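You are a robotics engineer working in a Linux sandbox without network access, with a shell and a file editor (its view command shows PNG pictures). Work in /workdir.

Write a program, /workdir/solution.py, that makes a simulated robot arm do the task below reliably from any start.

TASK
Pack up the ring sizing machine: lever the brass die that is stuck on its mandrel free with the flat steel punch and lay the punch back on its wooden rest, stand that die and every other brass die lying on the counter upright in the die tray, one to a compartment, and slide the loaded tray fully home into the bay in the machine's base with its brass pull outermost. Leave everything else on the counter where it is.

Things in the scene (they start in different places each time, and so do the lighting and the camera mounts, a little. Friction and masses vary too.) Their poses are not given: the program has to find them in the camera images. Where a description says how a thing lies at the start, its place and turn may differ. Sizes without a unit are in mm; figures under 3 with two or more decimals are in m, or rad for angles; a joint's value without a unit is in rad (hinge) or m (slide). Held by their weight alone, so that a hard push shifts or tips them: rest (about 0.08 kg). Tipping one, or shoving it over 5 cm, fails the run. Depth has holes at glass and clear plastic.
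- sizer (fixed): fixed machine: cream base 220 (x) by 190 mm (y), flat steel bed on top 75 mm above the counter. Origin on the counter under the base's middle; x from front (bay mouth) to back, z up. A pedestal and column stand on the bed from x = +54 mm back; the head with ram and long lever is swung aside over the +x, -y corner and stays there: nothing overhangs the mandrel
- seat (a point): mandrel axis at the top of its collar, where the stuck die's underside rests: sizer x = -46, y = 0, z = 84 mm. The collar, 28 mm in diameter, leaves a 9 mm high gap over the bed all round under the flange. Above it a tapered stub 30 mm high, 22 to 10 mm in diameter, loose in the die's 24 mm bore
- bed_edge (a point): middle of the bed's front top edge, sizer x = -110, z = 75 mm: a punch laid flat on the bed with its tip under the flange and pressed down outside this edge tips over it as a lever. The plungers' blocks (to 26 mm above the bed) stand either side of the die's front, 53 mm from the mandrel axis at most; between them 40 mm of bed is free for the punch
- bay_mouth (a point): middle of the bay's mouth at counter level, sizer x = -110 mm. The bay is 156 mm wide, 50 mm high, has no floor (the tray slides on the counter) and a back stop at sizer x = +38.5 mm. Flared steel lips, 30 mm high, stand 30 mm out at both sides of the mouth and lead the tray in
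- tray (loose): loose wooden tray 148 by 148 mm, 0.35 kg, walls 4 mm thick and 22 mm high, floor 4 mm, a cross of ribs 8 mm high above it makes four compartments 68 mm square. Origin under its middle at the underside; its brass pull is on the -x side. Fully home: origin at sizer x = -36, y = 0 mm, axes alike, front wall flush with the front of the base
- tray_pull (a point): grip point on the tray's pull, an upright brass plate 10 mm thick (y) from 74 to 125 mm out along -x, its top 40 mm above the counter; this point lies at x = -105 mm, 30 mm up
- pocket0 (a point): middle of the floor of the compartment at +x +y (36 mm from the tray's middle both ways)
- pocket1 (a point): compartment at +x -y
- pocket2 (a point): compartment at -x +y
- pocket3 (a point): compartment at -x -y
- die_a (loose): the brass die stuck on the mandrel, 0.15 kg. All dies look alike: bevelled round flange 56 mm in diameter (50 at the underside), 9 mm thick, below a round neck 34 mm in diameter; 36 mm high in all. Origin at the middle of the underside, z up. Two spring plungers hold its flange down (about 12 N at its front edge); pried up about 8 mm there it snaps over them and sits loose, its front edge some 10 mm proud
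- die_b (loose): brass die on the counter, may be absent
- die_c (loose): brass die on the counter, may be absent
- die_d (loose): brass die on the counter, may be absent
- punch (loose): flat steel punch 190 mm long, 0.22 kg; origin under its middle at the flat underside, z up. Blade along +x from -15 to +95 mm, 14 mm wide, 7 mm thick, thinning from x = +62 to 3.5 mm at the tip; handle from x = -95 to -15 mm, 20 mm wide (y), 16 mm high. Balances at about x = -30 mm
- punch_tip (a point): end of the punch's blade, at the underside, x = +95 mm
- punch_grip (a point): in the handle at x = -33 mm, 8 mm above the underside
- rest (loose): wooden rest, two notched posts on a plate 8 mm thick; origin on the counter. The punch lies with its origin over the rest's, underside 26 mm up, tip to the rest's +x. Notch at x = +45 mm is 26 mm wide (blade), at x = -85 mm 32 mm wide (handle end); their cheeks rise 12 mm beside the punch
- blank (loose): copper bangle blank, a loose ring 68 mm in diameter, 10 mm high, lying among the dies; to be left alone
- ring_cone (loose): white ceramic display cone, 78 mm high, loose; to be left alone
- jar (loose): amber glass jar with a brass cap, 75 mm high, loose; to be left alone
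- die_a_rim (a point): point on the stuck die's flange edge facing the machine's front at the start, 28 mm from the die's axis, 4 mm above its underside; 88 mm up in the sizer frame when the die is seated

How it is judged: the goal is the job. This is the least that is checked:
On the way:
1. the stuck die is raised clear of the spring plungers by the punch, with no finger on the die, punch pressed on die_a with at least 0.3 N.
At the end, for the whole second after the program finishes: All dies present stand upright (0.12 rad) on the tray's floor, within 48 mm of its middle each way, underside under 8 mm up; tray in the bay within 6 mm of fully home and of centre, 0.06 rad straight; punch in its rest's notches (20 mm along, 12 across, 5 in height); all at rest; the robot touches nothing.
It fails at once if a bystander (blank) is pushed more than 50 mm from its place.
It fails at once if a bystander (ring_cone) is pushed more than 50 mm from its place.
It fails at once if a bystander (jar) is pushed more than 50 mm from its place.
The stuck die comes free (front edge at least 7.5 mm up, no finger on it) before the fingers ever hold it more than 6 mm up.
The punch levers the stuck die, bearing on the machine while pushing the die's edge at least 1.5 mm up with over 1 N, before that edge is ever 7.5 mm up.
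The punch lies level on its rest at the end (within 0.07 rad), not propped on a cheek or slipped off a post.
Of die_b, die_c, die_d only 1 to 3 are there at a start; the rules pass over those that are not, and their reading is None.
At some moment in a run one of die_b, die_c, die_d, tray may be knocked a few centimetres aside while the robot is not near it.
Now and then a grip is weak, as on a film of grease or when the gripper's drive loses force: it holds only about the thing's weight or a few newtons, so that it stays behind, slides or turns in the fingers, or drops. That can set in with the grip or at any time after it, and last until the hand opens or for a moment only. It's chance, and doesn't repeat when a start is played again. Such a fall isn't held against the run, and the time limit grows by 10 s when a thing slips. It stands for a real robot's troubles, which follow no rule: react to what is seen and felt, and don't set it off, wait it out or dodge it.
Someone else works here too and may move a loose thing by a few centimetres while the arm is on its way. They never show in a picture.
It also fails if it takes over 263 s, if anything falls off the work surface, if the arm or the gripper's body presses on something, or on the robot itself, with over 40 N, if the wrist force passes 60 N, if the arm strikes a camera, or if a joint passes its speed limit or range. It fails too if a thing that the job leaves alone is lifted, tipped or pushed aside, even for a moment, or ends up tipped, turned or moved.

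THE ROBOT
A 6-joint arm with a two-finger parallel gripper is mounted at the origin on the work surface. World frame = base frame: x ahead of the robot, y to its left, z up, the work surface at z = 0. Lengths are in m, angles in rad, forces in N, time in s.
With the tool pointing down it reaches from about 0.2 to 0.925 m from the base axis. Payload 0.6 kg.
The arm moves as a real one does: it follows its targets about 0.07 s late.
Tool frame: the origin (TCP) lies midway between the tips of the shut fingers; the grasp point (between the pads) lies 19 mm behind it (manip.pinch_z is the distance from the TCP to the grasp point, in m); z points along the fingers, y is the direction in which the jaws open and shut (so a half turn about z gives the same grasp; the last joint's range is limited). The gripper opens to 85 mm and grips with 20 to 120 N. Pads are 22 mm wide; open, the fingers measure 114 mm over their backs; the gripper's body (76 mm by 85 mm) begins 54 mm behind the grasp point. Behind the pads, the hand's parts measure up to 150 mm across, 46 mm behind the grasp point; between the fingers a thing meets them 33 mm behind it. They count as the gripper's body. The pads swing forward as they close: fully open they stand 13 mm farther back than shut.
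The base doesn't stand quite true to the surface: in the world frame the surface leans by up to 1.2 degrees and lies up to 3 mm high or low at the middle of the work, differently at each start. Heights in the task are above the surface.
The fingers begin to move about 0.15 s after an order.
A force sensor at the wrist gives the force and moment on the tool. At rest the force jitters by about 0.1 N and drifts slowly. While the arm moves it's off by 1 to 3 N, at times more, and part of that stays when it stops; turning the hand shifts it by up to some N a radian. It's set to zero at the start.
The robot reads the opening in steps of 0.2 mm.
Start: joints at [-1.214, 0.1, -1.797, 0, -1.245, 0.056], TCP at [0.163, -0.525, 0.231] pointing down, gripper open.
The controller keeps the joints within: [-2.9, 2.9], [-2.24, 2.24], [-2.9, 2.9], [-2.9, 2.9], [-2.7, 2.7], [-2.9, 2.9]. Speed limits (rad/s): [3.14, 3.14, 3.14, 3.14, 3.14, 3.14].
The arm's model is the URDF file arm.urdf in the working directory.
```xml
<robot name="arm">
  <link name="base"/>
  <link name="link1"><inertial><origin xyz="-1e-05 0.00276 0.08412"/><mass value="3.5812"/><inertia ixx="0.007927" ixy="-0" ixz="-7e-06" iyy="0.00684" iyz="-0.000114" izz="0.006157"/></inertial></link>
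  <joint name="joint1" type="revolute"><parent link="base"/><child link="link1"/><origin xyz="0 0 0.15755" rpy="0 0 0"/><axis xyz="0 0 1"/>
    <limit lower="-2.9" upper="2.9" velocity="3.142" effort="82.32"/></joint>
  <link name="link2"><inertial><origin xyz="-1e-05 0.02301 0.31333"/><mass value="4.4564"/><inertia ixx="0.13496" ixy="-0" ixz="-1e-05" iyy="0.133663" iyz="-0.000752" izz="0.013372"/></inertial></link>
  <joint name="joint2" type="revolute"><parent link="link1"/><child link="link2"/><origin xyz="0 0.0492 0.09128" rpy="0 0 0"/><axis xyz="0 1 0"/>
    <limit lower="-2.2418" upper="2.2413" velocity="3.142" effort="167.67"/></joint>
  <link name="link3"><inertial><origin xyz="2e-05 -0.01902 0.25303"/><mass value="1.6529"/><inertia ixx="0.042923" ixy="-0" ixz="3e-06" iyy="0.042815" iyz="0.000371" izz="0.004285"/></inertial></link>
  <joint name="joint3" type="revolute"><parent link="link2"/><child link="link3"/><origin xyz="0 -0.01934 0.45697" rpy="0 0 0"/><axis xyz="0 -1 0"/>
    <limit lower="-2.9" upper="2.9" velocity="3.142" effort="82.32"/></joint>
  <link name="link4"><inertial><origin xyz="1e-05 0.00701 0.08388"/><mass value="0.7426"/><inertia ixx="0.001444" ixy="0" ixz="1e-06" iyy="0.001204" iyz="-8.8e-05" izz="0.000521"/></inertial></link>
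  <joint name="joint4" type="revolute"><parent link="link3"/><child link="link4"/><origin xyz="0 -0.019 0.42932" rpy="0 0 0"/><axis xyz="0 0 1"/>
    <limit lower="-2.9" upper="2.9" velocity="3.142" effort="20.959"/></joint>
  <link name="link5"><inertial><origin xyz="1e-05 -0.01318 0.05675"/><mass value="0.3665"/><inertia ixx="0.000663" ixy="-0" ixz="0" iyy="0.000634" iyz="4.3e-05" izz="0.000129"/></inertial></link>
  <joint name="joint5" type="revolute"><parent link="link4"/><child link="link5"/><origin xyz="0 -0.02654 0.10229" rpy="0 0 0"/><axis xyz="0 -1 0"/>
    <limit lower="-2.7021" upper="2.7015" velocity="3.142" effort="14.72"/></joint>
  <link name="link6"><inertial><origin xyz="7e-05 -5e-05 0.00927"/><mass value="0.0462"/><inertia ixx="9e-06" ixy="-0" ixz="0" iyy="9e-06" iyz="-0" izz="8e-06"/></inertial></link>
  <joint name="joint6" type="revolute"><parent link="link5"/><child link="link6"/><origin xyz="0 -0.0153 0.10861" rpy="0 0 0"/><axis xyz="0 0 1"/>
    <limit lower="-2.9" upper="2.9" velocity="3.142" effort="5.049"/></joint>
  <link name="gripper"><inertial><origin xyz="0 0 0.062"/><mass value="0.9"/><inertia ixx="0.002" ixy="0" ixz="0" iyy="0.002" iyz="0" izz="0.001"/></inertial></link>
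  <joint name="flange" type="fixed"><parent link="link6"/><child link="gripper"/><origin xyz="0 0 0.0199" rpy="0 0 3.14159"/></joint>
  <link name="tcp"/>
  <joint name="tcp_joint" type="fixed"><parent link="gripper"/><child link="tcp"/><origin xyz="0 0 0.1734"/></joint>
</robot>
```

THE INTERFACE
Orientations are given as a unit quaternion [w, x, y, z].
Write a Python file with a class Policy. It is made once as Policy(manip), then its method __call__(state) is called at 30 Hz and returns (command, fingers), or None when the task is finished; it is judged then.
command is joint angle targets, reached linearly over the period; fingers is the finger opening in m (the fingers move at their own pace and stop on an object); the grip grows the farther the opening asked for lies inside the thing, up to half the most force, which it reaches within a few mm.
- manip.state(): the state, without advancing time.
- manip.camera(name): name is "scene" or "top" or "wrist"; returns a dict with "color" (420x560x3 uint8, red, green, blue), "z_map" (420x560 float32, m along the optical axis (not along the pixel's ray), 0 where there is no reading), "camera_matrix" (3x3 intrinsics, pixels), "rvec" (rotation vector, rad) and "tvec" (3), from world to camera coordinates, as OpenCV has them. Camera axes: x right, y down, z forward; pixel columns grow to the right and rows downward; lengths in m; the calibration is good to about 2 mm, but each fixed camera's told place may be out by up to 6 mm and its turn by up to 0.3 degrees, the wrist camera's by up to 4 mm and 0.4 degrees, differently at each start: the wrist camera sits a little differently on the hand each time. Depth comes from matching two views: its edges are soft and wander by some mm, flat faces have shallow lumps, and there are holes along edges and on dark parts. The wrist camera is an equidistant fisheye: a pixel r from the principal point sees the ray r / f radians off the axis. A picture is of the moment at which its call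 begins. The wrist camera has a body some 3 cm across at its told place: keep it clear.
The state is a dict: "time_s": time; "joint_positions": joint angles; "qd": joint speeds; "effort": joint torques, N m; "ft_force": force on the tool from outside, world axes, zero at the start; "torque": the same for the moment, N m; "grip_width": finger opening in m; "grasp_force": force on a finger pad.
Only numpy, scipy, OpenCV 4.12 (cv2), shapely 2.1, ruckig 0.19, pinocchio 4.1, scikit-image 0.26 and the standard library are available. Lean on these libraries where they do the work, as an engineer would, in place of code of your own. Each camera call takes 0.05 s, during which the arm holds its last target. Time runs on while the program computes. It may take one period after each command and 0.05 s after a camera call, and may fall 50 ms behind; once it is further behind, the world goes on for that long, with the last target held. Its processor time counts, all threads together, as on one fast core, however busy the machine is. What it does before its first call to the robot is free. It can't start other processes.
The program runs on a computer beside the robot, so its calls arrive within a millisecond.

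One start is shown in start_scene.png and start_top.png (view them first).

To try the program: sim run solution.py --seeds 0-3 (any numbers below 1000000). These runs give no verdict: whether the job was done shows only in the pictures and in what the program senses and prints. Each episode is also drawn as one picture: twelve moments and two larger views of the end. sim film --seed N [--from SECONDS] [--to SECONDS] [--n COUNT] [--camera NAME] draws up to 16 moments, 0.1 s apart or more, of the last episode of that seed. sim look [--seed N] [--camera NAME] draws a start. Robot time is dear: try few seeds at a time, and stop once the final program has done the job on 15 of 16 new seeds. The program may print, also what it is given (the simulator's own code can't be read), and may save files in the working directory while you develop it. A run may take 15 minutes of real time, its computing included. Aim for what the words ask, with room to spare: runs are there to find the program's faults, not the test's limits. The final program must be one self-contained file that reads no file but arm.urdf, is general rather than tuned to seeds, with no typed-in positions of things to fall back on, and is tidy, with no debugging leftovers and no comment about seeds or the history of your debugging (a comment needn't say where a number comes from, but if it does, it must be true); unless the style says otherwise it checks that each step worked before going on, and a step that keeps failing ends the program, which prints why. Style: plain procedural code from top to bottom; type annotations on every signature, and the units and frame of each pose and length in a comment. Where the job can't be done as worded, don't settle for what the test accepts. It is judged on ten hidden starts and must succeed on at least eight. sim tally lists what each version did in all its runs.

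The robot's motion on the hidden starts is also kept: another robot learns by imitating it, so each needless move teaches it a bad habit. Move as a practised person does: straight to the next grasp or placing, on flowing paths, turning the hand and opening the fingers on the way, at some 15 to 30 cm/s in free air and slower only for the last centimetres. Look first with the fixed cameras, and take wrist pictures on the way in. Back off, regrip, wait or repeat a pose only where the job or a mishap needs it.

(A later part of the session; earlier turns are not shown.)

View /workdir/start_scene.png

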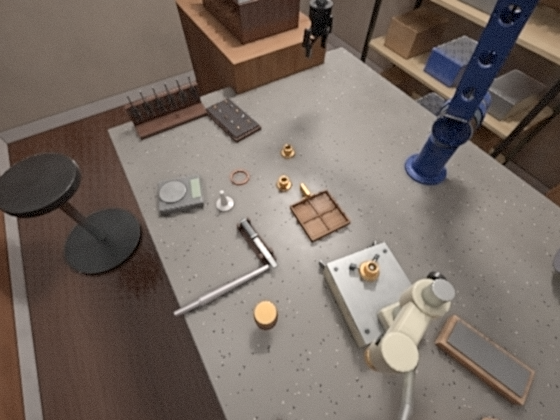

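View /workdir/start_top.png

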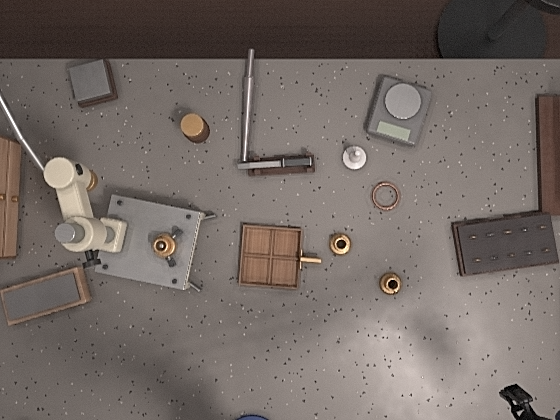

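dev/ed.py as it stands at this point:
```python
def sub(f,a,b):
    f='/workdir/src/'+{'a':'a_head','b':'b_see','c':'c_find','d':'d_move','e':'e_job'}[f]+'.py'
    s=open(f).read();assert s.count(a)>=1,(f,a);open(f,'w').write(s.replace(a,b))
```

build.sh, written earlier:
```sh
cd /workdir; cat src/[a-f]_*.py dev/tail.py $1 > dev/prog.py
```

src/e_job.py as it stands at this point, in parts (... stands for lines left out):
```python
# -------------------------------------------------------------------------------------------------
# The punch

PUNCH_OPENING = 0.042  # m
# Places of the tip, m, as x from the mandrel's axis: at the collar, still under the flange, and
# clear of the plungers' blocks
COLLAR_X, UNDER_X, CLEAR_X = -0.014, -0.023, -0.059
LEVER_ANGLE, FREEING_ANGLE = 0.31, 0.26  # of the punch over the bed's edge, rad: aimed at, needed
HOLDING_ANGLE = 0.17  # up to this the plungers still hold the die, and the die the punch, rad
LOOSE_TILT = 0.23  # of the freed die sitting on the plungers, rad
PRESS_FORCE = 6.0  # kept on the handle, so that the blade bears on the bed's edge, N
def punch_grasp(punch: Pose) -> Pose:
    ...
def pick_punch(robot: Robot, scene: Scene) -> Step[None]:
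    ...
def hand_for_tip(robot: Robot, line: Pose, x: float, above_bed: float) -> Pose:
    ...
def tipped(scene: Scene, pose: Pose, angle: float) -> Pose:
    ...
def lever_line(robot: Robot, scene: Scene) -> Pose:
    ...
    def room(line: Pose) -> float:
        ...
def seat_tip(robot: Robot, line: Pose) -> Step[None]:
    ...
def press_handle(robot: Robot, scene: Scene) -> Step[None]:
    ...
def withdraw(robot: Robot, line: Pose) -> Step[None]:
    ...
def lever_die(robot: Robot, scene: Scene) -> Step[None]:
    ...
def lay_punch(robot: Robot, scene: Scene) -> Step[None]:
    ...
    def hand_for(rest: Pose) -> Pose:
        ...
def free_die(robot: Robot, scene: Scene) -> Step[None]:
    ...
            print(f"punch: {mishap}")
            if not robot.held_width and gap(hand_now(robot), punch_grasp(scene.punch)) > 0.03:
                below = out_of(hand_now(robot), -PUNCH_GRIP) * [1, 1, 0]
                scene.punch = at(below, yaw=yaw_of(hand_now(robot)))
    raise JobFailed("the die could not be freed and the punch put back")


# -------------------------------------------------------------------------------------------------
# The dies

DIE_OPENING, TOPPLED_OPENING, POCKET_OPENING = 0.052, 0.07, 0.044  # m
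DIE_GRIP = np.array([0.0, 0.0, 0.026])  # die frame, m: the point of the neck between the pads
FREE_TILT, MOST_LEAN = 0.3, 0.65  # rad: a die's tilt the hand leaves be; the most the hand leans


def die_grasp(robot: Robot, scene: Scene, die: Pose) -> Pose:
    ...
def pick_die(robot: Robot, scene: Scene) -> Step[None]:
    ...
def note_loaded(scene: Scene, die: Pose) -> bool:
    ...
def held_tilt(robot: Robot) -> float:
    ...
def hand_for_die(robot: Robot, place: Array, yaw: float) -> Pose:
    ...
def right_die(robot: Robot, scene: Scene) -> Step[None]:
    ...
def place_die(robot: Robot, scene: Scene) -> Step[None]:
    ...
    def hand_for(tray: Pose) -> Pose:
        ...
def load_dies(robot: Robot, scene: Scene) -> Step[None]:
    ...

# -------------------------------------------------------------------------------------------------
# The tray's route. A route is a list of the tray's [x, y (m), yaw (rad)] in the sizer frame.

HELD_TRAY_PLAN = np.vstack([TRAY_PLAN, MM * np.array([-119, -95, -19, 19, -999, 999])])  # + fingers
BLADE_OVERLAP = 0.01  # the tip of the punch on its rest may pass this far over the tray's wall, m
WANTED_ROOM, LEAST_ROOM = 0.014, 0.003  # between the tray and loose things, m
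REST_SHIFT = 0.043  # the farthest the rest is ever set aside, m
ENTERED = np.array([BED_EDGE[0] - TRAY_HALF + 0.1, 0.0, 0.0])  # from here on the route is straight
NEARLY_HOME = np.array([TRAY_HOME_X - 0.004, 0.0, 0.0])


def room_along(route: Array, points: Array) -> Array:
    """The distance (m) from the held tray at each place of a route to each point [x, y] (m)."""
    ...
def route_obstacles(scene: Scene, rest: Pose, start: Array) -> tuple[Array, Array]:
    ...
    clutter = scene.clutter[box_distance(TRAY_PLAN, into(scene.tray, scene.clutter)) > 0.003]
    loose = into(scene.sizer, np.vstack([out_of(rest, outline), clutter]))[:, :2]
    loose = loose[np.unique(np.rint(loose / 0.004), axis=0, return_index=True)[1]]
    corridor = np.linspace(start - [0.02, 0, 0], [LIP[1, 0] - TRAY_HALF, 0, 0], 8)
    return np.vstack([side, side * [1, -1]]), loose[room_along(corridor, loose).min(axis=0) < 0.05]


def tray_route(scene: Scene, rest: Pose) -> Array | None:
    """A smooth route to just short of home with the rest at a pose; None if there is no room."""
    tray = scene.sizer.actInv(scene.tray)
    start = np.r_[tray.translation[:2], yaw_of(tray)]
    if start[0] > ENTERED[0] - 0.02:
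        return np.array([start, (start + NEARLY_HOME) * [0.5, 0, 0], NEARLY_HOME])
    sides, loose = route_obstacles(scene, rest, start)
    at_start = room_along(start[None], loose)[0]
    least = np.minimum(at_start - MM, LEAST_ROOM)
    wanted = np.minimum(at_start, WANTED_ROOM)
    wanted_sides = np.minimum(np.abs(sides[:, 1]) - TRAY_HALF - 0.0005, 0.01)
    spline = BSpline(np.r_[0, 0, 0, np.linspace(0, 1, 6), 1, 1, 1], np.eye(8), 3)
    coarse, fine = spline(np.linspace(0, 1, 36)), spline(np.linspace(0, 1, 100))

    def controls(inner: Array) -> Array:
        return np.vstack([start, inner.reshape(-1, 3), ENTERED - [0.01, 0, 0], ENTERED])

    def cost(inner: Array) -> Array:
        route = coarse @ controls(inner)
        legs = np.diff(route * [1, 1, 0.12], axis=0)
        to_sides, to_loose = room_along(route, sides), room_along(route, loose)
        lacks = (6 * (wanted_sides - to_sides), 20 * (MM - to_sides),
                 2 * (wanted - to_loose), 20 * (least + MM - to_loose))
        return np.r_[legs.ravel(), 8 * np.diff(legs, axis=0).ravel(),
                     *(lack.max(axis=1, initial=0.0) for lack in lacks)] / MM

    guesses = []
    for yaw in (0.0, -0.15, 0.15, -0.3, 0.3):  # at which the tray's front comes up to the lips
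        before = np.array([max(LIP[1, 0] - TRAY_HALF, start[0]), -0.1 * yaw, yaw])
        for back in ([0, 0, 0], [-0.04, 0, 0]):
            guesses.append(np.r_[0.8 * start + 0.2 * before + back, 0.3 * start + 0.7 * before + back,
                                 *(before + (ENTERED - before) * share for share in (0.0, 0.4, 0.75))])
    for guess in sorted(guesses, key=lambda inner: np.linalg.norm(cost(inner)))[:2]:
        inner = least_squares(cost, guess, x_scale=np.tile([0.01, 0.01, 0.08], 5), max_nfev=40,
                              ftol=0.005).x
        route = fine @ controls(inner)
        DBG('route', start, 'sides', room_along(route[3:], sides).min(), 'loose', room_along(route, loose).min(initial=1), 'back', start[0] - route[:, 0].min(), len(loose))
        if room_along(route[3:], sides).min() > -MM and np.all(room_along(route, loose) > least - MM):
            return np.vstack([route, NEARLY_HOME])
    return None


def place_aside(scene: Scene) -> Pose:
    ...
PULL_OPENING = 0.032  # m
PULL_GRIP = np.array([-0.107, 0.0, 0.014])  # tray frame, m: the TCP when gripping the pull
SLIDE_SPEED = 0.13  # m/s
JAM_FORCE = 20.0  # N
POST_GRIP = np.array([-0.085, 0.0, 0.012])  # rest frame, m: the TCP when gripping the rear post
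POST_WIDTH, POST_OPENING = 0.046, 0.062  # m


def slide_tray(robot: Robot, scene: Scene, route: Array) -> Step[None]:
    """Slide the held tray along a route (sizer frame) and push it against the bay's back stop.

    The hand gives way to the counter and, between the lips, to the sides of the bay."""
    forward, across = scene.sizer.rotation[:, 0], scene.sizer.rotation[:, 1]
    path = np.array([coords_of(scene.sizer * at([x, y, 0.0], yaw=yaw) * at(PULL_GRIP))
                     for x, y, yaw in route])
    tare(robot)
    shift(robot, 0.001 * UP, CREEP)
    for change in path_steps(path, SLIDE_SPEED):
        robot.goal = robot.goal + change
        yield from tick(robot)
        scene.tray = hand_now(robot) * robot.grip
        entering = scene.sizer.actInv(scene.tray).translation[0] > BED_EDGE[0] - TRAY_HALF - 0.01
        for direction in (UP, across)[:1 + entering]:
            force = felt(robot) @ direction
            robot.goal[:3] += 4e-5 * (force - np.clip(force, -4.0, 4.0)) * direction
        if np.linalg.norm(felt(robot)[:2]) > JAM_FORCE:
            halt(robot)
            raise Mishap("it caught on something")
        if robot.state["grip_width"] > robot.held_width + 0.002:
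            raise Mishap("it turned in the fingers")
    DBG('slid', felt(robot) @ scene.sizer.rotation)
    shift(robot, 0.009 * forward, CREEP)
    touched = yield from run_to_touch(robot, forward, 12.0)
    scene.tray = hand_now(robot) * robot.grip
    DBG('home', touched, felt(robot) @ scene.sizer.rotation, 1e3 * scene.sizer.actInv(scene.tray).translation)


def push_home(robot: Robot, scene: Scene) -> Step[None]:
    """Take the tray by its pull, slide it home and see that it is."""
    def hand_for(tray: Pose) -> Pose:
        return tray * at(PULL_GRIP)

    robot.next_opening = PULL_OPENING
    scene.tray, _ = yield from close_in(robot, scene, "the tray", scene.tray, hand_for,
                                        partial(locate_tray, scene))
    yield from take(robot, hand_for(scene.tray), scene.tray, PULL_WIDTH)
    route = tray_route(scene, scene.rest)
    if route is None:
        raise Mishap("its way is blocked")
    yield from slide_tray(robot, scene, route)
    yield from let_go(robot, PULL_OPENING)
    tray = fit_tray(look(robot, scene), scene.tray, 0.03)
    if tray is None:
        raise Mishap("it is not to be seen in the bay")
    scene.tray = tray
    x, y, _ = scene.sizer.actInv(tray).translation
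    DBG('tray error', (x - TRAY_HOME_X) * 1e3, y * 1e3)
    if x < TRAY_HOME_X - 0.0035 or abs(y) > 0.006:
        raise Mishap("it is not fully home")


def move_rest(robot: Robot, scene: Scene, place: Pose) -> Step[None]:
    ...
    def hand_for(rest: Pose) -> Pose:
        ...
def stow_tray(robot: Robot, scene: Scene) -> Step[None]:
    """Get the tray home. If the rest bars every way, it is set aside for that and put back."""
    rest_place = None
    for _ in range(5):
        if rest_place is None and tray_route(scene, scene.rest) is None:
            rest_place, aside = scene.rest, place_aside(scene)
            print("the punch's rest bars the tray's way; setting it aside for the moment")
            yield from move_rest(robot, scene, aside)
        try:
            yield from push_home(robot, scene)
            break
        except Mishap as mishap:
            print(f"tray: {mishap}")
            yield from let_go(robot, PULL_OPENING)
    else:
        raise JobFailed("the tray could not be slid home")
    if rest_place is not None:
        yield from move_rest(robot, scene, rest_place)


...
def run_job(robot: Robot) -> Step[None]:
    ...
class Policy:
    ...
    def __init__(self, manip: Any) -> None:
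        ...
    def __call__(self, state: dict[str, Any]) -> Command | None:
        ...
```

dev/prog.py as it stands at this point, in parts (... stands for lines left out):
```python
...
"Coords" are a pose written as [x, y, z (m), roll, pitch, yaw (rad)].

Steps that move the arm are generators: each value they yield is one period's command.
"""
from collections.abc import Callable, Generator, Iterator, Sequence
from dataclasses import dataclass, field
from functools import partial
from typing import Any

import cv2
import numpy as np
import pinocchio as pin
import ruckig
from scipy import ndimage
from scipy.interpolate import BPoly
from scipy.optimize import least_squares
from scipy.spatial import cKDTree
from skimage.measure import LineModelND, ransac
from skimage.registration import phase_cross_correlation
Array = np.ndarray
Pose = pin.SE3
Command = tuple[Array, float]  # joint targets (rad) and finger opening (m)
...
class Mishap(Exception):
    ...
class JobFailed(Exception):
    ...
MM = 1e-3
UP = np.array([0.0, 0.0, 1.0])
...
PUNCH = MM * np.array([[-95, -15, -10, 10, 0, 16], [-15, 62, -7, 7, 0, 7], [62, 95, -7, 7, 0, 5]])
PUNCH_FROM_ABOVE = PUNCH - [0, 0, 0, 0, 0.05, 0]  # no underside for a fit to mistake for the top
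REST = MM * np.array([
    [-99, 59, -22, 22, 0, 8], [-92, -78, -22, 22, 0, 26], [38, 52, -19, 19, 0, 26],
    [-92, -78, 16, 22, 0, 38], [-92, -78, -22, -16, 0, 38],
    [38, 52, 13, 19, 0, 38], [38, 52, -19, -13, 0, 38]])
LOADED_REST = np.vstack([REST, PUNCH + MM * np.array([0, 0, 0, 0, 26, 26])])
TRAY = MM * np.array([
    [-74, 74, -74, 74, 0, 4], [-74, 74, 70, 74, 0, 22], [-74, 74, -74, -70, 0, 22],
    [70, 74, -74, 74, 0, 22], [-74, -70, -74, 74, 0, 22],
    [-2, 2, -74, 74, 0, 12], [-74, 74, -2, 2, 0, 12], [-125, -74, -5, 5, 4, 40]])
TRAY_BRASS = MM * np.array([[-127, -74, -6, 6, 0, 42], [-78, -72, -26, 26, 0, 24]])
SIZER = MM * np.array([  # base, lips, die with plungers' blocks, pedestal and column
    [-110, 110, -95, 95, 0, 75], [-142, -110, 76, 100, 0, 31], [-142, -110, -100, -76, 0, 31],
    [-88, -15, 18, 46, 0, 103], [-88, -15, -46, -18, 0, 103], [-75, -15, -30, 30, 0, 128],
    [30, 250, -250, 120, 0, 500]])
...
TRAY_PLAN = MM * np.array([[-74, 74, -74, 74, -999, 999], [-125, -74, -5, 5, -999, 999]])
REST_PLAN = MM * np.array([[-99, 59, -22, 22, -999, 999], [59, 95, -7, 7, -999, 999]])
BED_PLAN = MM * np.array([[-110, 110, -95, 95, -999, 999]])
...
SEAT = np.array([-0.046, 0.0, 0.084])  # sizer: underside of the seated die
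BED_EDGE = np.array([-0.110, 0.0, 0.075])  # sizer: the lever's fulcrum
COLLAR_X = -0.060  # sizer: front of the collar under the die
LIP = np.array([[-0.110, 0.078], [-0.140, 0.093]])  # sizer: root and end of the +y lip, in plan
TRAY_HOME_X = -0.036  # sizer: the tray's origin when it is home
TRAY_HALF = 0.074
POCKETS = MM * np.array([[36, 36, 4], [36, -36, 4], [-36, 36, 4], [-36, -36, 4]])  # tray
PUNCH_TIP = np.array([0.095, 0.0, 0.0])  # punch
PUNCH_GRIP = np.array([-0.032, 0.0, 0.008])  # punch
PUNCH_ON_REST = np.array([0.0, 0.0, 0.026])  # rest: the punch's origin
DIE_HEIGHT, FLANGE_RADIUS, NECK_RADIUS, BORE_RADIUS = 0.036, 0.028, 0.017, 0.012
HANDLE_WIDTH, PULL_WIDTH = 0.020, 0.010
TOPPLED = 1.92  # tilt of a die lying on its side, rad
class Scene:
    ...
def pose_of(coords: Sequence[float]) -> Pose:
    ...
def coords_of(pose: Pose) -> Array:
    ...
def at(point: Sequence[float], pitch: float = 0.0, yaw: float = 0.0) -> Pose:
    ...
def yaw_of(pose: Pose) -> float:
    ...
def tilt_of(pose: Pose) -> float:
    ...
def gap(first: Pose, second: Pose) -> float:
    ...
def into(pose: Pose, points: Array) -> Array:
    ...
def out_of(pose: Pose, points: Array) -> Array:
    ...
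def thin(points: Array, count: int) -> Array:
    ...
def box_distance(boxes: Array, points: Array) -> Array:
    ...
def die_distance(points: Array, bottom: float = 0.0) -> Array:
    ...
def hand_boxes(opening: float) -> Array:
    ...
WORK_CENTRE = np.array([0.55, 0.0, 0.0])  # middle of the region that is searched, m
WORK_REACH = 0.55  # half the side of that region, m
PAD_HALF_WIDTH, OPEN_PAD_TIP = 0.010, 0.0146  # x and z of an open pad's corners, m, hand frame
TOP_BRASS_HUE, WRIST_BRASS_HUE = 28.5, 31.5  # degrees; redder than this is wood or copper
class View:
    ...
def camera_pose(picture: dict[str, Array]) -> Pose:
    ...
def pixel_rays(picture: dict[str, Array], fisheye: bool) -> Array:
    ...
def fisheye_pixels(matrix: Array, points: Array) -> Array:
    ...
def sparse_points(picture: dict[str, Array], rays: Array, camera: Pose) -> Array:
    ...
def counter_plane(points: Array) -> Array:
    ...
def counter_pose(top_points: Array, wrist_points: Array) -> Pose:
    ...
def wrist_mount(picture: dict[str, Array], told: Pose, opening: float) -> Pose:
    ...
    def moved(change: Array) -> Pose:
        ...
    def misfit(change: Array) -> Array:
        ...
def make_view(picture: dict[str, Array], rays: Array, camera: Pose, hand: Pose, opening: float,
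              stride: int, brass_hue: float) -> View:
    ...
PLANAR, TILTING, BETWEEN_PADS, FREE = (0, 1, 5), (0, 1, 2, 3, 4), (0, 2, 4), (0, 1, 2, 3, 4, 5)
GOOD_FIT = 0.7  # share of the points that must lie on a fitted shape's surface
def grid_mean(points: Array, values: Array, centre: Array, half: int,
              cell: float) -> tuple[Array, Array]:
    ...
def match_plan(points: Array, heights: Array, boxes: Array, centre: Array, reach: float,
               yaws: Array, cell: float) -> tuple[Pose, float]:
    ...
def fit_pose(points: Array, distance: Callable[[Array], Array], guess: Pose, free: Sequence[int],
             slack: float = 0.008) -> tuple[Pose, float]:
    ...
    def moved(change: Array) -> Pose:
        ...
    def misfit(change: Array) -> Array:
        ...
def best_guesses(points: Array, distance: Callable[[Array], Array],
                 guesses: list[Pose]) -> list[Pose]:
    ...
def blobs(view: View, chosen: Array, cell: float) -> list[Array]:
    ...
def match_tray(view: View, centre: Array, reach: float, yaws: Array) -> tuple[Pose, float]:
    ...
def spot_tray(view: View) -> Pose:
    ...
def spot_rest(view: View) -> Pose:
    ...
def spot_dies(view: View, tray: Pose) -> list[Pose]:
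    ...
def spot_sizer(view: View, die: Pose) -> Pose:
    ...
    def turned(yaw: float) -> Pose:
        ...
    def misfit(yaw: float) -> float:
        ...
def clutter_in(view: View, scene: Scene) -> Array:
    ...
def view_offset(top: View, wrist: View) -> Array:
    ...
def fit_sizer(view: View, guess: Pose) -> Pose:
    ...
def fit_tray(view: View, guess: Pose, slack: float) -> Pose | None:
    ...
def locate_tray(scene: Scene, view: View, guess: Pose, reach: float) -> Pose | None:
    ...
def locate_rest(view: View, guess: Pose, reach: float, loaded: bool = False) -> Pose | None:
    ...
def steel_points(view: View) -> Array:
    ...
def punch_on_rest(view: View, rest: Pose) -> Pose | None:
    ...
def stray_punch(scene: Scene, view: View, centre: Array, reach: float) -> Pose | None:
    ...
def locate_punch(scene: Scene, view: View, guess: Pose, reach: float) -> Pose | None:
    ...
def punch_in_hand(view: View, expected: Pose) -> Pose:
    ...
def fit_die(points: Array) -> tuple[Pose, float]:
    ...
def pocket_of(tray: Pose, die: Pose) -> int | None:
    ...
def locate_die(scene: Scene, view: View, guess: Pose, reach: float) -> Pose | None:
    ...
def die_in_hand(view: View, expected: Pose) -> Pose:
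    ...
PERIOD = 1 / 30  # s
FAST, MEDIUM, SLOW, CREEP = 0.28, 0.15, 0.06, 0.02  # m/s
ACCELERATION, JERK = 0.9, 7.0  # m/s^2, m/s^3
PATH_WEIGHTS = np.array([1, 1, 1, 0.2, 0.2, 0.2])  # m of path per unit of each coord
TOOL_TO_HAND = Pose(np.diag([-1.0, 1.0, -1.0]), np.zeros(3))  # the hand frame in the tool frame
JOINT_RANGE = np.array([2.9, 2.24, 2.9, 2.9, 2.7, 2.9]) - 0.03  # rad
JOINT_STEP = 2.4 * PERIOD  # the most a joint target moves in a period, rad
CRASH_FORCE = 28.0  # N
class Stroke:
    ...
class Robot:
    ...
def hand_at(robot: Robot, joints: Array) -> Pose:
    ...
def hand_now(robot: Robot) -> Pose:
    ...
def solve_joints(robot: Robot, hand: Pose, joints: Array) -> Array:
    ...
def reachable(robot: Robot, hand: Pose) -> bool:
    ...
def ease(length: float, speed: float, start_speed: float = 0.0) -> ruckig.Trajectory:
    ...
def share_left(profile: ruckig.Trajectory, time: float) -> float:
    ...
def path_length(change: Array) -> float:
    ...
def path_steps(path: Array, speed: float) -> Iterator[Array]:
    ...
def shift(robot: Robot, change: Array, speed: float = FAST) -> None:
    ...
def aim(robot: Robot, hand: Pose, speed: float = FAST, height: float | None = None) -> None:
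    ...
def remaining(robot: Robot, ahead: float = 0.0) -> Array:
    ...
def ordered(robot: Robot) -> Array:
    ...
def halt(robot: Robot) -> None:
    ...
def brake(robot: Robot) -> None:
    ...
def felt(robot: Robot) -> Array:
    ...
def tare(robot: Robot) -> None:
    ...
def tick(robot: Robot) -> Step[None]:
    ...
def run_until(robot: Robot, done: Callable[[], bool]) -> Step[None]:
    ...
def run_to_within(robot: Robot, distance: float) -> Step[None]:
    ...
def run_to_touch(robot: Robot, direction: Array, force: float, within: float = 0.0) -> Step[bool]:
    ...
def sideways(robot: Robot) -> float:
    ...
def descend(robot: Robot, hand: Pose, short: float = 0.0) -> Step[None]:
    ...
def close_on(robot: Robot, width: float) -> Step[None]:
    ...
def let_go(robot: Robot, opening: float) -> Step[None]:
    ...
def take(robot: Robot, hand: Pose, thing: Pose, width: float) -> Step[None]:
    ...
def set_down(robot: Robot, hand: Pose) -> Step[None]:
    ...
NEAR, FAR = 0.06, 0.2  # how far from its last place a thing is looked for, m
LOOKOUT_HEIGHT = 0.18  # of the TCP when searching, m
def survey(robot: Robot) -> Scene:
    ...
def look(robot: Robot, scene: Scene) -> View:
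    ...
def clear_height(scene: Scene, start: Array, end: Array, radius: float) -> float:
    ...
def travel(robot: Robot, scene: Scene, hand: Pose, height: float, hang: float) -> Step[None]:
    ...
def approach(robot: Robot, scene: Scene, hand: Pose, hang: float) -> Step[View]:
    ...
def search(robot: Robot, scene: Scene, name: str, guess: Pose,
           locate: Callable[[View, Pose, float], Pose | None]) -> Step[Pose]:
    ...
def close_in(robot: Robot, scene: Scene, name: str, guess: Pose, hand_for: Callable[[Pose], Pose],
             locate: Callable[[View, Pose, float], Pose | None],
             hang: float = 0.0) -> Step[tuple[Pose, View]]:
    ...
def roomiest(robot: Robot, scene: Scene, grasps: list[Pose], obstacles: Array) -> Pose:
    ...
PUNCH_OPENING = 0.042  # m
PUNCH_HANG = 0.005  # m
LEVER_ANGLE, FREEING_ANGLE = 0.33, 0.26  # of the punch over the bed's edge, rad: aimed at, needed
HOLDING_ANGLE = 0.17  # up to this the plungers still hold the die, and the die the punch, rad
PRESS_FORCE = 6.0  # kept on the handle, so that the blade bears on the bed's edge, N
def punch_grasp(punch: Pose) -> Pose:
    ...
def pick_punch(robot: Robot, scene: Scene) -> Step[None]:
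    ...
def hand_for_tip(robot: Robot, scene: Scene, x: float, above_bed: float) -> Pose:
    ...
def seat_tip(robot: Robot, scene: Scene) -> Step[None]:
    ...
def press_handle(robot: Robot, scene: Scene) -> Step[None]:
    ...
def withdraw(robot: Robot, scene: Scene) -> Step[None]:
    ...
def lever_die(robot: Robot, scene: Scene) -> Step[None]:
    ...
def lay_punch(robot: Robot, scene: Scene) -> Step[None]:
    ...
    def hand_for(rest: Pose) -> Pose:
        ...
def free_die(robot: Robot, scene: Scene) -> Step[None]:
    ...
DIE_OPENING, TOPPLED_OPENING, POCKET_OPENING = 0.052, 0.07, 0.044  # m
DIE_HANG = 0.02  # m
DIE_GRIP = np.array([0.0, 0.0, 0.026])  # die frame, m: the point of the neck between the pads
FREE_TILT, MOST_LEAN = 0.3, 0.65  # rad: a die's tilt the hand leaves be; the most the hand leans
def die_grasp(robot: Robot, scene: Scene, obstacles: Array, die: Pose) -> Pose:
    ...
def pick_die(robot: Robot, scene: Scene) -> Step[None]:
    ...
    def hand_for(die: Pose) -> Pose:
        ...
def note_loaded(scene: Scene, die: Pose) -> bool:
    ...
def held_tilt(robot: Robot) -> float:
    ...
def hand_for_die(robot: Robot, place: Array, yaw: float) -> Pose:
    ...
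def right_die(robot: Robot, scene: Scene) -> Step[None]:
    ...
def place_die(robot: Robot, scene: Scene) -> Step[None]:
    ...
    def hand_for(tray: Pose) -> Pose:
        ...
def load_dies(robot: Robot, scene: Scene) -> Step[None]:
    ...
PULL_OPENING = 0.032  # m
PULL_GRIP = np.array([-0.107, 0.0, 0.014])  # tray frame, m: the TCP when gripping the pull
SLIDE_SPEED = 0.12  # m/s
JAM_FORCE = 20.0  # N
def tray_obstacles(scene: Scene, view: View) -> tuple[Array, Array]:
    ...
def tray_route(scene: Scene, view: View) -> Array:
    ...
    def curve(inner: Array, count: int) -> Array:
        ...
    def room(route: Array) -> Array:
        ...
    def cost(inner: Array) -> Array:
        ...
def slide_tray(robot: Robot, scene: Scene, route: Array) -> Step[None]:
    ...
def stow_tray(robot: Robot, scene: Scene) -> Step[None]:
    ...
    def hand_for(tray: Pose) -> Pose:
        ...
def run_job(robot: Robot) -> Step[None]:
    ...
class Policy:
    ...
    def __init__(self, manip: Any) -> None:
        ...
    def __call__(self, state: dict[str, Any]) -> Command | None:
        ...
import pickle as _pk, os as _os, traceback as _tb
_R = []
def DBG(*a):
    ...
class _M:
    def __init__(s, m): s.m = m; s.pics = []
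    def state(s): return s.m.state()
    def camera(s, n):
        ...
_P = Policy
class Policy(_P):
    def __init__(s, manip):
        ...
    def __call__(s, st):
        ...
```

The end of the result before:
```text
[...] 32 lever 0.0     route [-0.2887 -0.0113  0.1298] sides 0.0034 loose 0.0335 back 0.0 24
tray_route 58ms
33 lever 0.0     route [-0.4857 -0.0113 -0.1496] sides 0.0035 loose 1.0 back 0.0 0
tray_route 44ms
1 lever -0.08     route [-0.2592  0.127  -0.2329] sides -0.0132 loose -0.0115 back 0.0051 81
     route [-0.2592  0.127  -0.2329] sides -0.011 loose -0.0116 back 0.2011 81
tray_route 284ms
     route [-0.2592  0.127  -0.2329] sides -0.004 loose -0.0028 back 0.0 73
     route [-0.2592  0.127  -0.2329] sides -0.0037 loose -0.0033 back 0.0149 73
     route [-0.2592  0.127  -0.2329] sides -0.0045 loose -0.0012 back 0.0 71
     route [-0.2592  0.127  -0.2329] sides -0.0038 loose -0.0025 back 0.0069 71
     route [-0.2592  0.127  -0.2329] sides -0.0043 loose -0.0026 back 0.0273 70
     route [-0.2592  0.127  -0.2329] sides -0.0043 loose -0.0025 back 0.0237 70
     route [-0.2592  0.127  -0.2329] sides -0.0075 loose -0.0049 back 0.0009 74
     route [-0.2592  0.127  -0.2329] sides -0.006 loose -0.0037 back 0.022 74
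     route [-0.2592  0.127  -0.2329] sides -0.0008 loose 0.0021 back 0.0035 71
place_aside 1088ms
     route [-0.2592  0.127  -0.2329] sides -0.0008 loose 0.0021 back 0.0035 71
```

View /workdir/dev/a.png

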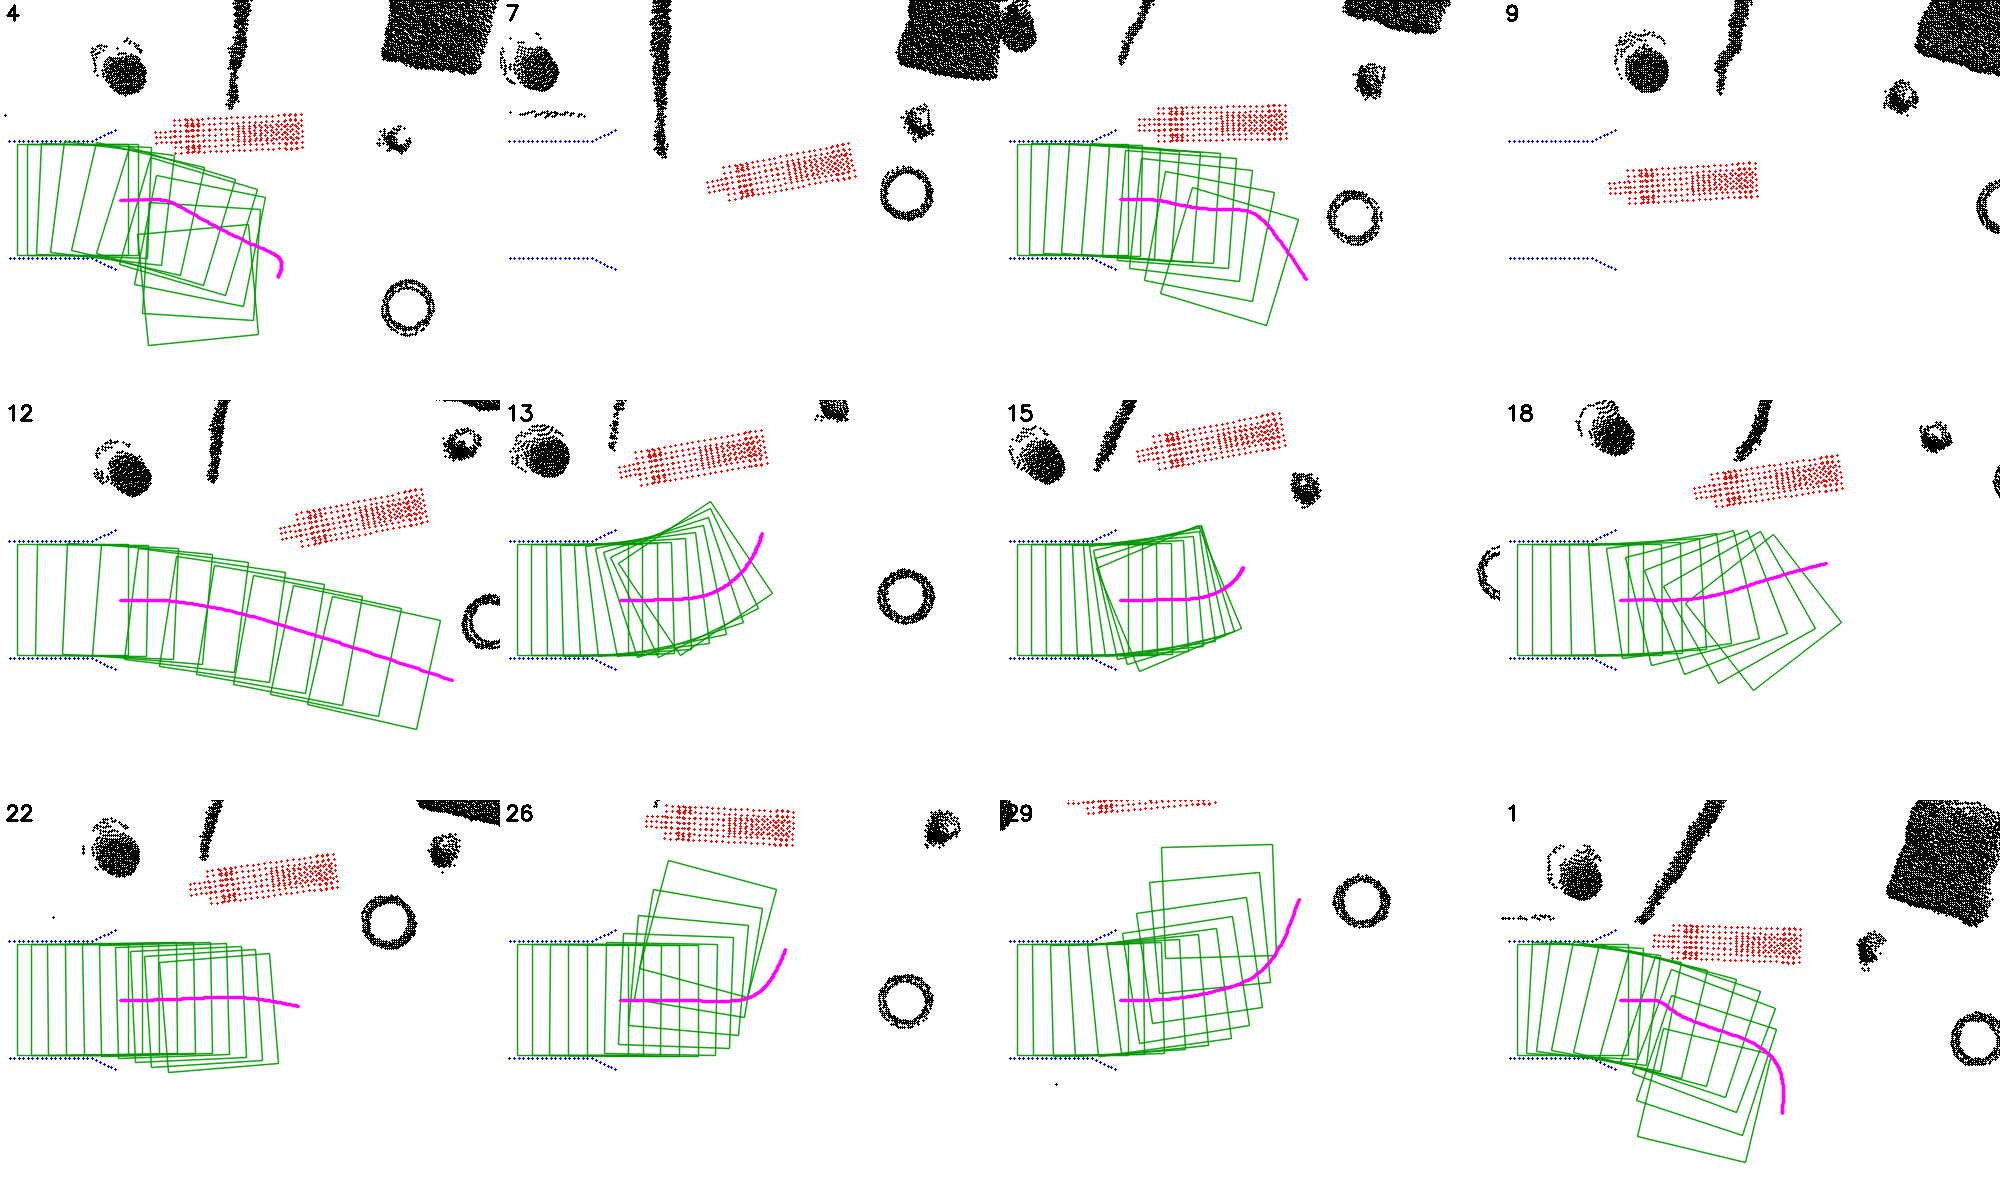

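```bash
cd /workdir; python - <<'E'
import sys;sys.path.insert(0,'dev')
from ed import sub
sub('e','''def tray_route(scene: Scene, rest: Pose) -> Array | None:
    """A smooth route to just short of home with the rest at a pose; None if there is no room."""''','''def tray_route(scene: Scene, rest: Pose) -> tuple[Array, float]:
    """A smooth route to just short of home with the rest at a pose, and its squeeze: by how much
    (m) it falls short of the least room to the bay's sides and to loose things together."""''')
sub('e','[0.5, 0, 0], NEARLY_HOME])','[0.5, 0, 0], NEARLY_HOME]), 0.0')
sub('e','20 * (MM - to_sides)','20 * (LEAST_SIDE_ROOM - to_sides)')
sub('e','''REST_SHIFT =''','''LEAST_SIDE_ROOM = 0.0015  # between the tray and the bay's sides, m
EASY_SQUEEZE, MOST_SQUEEZE = 0.0015, 0.0075  # m; the latter uses up the room and the cameras' error
REST_SHIFT =''')
s=open('src/e_job.py').read()
a=s.index('    for guess in sorted(guesses, key=lambda inner');b=s.index('# -------------------------------------------------------------------------------------------------\n# The tray\n')
s=s[:a]+'''    routes = []
    for guess in sorted(guesses, key=lambda inner: np.linalg.norm(cost(inner)))[:2]:
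        inner = least_squares(cost, guess, x_scale=np.tile([0.01, 0.01, 0.08], 5), max_nfev=40,
                              ftol=0.005).x
        route = fine @ controls(inner)
        squeeze = ((LEAST_SIDE_ROOM - room_along(route[3:], sides)).max(initial=0.0)
                   + (least - room_along(route, loose)).max(initial=0.0))
        DBG('route', start, 'sides', room_along(route[3:], sides).min(), 'loose', room_along(route, loose).min(initial=1), 'squeeze', squeeze)
        routes.append((np.vstack([route, NEARLY_HOME]), squeeze))
        if squeeze < EASY_SQUEEZE:
            break
    return min(routes, key=lambda found: found[1])


def place_aside(scene: Scene) -> Pose | None:
    """Where to set the rest aside to let the tray by; None if it can stay where it is."""
    best, least_squeeze = None, tray_route(scene, scene.rest)[1]
    for distance, heading in product((0.5 * REST_SHIFT, REST_SHIFT), np.radians([270, 235, 200])):
        if least_squeeze < EASY_SQUEEZE:
            break
        change = scene.sizer.rotation @ [np.cos(heading), np.sin(heading), 0.0] * distance
        rest = at(change) * scene.rest
        if box_distance(REST_PLAN, into(rest, scene.clutter)).min() > 0.008:
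            squeeze = tray_route(scene, rest)[1]
            if squeeze < least_squeeze - 0.002:
                best, least_squeeze = rest, squeeze
    if least_squeeze > MOST_SQUEEZE:
        raise JobFailed("the tray's way to the bay is blocked, and setting the punch's rest aside "
                        f"by up to {REST_SHIFT / MM:.0f} mm would not clear it")
    return best


'''+s[b:]
open('src/e_job.py','w').write(s)
sub('a','from typing','from itertools import product\nfrom typing')
sub('e','''    route = tray_route(scene, scene.rest)
    if route is None:
        raise Mishap("its way is blocked")
    yield from slide_tray(robot, scene, route)''','''    route, squeeze = tray_route(scene, scene.rest)
    if squeeze > MOST_SQUEEZE:
        raise Mishap("its way is blocked")
    yield from slide_tray(robot, scene, route, SLOW if squeeze else SLIDE_SPEED)''')
sub('e','route: Array) -> Step[None]:\n    """Slide the held tray along a route (sizer frame) and push it against the bay\'s back stop.','route: Array, speed: float) -> Step[None]:\n    """Slide the held tray along a route at a speed (m/s) and push it against the back stop.')
sub('e','path_steps(path, SLIDE_SPEED)','path_steps(path, speed)')
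sub('e','''        if rest_place is None and tray_route(scene, scene.rest) is None:
            rest_place, aside = scene.rest, place_aside(scene)
''','''        if rest_place is None and (aside := place_aside(scene)) is not None:
            rest_place = scene.rest
''')
E
sh dev/build.sh; sim run dev/prog.py --seeds 0-1
```

```text
seed 0: ran (39.88 s, 0.3 s of it while the program computed)
  peaks (forces smoothed over 0.04 s; joint_speed as a share of its limit): {'wrist_N': 13.06, 'joint_speed': 0.37}
  printed:
    [0.00] mount [-1.1525 -2.6986  0.1014  8.8965]
    [0.00] spot tray 0.8468 1
    [0.00] spot rest 0.6615
    [0.00] survey [573. 199.  76.] [690.  15.  87.] [480. -40.  84.] [562. 154.   0.] [ 584. -259.    0.] [ 604. -347.    0.] [ 414. -378.    0.]
    [3.33] offset [-5.7 -1.8  0. ]
    [3.33] rest 0.7274 0.9462 [-0.6 -0.8] -0.0294
    [3.33] punch on rest 0.982 [0.5 0.3 0.2] 0.001 -0.005
    [5.45] punch in hand 1.0 1854 [1.2 1.7 0.6]
    [6.70] collar True [-12.2382   0.0545   1.8485]
    [6.93] bed True [-12.3759  -0.4971   0.2767]
    [8.60] punch in hand 0.9967 1836 [  0.4  -0.6 -17.4]
    [8.60] levered 0.3261 -15.2921 [ 0.6672 -1.9604  5.6132]
    [10.38] rest 0.2878 0.9759 [-0.8 -0.4] 0.0024
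    [10.38] punch in hand 1.0 1931 [-1.6  0.6 18.9]
    [11.33] set down 1.1048
    [11.53] punch on rest 0.9984 [-0.   0.4  0.4] 0.0015 0.0035
    [12.85] die 1022 0.9198 [557.  153.9  87.5] tilt 0.1883 off 0.0014
    [12.85] sizer 253 0.8221 [ 0.  -0.3] -0.0142
    [15.60] match tray 0.7026
    [15.60] fit tray 0.9386 [ 2.5 -0. ] 0.0118
    [15.60] die in hand 0.9763 1770 [-0.2  1.2  9. ]
    [16.82] set down 1.8058
    [17.02] die 1806 0.9917 [509.7  -5.3   3.9] tilt 0.0224 off 0.0014
    [18.47] die 1001 0.968 [ 578.2 -259.2    0.3] tilt 0.0046 off 0.0017
    [20.75] match tray 0.2555
    [20.75] fit tray 0.9331 [0.4 2.5] 0.0039
    [20.75] die in hand 0.9821 1671 [ 0.2  2.  11.1]
    [21.67] set down 1.2275
    [21.87] die 1385 0.987 [505.5 -78.6   4.5] tilt 0.0038 off 0.0012
    [23.42] die 1000 0.973 [ 599.4 -346.4    0.4] tilt 0.0028 off 0.0022
    [26.17] match tray 0.4345
    [26.17] fit tray 0.8701 [5.2 7. ] 0.0703
    [26.17] die in hand 0.9232 1666 [2.3 1.6 2.8]
    [27.12] set down 0.492
    [27.32] die 1392 0.9885 [433.3 -67.5   4.3] tilt 0.0044 off 0.0051
    [28.97] die 1010 0.9713 [ 409.3 -379.4    0.3] tilt 0.0029 off 0.0016
    [31.92] match tray 0.5527
    [31.92] fit tray 0.8617 [3.5 2. ] 0.0083
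    [31.92] die in hand 0.9297 1621 [ 2.7  1.5 -0.8]
    [32.87] set down 0.347
    [33.07] die 1407 0.9801 [437.9   3.9   4.6] tilt 0.0131 off 0.0056
    [33.07] route [-0.2543  0.0314  0.1644] sides 0.0036 loose 0.0657 squeeze 0.0
    [34.18] match tray 0.3736
    [34.18] fit tray 0.7948 [1.6 2.7] -0.0024
    [35.23] route [-0.2561  0.0294  0.1619] sides 0.0036 loose 0.0637 squeeze 0.0
    [37.23] slid [-0.3401 -0.6355 -3.927 ]
    [37.60] home True [-13.1932  -2.4215  -2.1806] [-38.4076  -0.3122  -0.5951]
    [37.80] fit tray 0.9591 [ 3.  -0.2] -0.0032
    [37.80] tray error 0.5519 -0.5579
    done: 4 dies are in the tray and the tray is home
    data/run_89646.pkl
seed 1: ran (48.23 s, 0.87 s of it while the program computed)
  peaks (forces smoothed over 0.04 s; joint_speed as a share of its limit): {'wrist_N': 15.22, 'joint_speed': 0.42}; upsets: ['die_c knocked at 43.1 s']
  printed:
    [0.00] mount [ 2.5658 -2.062  -0.3459  3.5792]
    [0.00] spot tray 0.8508 1
    [0.00] spot rest 0.708
    [0.00] survey [619. 229.  91.] [660. -55.  87.] [500. -31.  78.] [619. 183.   0.] [ 527. -294.    0.] [ 411. -301.    0.]
    [3.01] offset [  3.9 -10.5   0. ]
    [3.01] rest 0.7386 0.9605 [-0.1  0.2] 0.0333
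    [3.01] punch on rest 0.9356 [ 1.1 -0.2 -0.1] 0.0007 -0.0046
    [4.86] punch in hand 0.9984 1925 [-0.1  0.9  2.8]
    [6.14] collar True [-11.3181  -0.1077   2.0971]
    [6.51] bed True [-11.5401  -0.8264  -1.4273]
    [8.14] punch in hand 0.9985 1942 [ -0.2   0.7 -13.8]
    [8.14] levered 0.3223 -14.7382 [-1.6584 -1.67    6.2175]
    [9.62] rest 0.2111 0.9752 [0.1 0.6] 0.0073
    [9.62] punch in hand 0.9984 1932 [-0.2 -0.7 12.1]
    [10.57] set down 0.0722
    [10.78] punch on rest 0.9302 [ 0.1 -0.9 -0.3] 0.0037 -0.0198
    [12.29] die 803 0.9377 [625.1 175.3  86.1] tilt 0.1689 off 0.0036
    [12.29] sizer 353 0.8555 [ 1.7 -1.5] 0.0123
    [17.04] match tray 0.6535
    [17.04] fit tray 0.9529 [7.1 0.8] -0.0195
    [17.04] die in hand 0.992 877 [-0.4  0.8 11.7]
    [18.36] set down 0.4598
    [18.56] die 834 0.9832 [544.9 -13.4   3.6] tilt 0.0199 off 0.0022
    [20.11] die 744 0.957 [ 530.6 -302.7    0.2] tilt 0.0031 off 0.0019
    [22.49] match tray 0.3372
    [22.49] fit tray 0.9123 [3.9 0.4] 0.0047
    [22.49] die in hand 0.9232 1028 [2.  1.1 7.7]
    [23.48] set down -0.2672
    [23.68] die 805 0.9851 [527.8 -79.2   3.9] tilt 0.0232 off 0.0025
    [25.12] die 729 0.9506 [ 414.5 -309.8    0.4] tilt 0.0069 off 0.002
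    [27.61] match tray 0.5423
    [27.61] fit tray 0.823 [2.5 4. ] -0.0085
    [27.61] die in hand 0.9813 965 [0.6 1.3 0.1]
    [28.59] set down 0.2331
    [28.79] die 802 0.98 [459.5 -69.2   3.9] tilt 0.0241 off 0.0035
    [28.79] route [-0.2568  0.1283 -0.255 ] sides -0.0186 loose -0.0153 squeeze 0.0384
    [28.79] route [-0.2568  0.1283 -0.255 ] sides -0.0229 loose -0.0181 squeeze 0.0455
    [28.79] route [-0.2568  0.1283 -0.255 ] sides -0.0058 loose -0.0013 squeeze 0.0115
    [28.79] route [-0.2568  0.1283 -0.255 ] sides -0.005 loose -0.003 squeeze 0.0124
    [28.79] route [-0.2568  0.1283 -0.255 ] sides -0.0039 loose -0.0018 squeeze 0.0102
    [28.79] route [-0.2568  0.1283 -0.255 ] sides -0.0034 loose -0.0021 squeeze 0.01
    [28.79] route [-0.2568  0.1283 -0.255 ] sides -0.0037 loose -0.0038 squeeze 0.012
    [28.79] route [-0.2568  0.1283 -0.255 ] sides -0.004 loose -0.0036 squeeze 0.0121
    [28.79] route [-0.2568  0.1283 -0.255 ] sides -0.0009 loose 0.0032 squeeze 0.0024
    [28.79] route [-0.2568  0.1283 -0.255 ] sides -0.0008 loose 0.0028 squeeze 0.0024
    [28.79] route [-0.2568  0.1283 -0.255 ] sides 0.0 loose 0.0013 squeeze 0.0032
    [28.79] route [-0.2568  0.1283 -0.255 ] sides -0.0 loose 0.0026 squeeze 0.0019
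    [28.79] route [-0.2568  0.1283 -0.255 ] sides -0.0009 loose 0.0003 squeeze 0.0051
    [28.79] route [-0.2568  0.1283 -0.255 ] sides -0.0002 loose 0.0008 squeeze 0.0039
    the punch's rest bars the tray's way; setting it aside for the moment
    [30.68] rest 0.6772 0.9671 [-0.1 -0.2] 0.0022
    [33.29] rest 0.5876 0.9714 [-0.  -0.9] -0.013
    [33.29] punch on rest 0.9457 [ 0.2 -0.4 -0.1] 0.0009 0.0089
    [34.44] match tray 0.3378
    [34.44] fit tray 0.869 [ 5.5 -7.1] -0.0785
    [35.46] route [-0.2563  0.1285 -0.2494] sides 0.0001 loose 0.0029 squeeze 0.0016
    [35.46] route [-0.2563  0.1285 -0.2494] sides 0.0001 loose 0.002 squeeze 0.0023
    [41.08] slid [ 0.1619 -0.2876 -3.4815]
    [41.72] home False [-11.4874  -0.771   -2.4365] [-35.5759  -0.693   -0.1212]
    [41.92] fit tray 0.8918 [-0.7  1.8] 0.0116
    [41.92] tray error -0.279 1.0645
    [43.50] rest 0.7193 0.9794 [-0.1  0.1] 0.0022
    [46.15] rest 0.6188 0.9597 [-0.2 -0.2] -0.0094
    [46.15] punch on rest 0.9453 [ 0.3  0.1 -0.1] 0.0004 0.0093
    done: 3 dies are in the tray and the tray is home
    data/run_67231.pkl
seed 0 drawn, picture: /workdir/pics/film_40_0.png
seed 1 drawn, picture: /workdir/pics/film_40_1.png
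2 run
```

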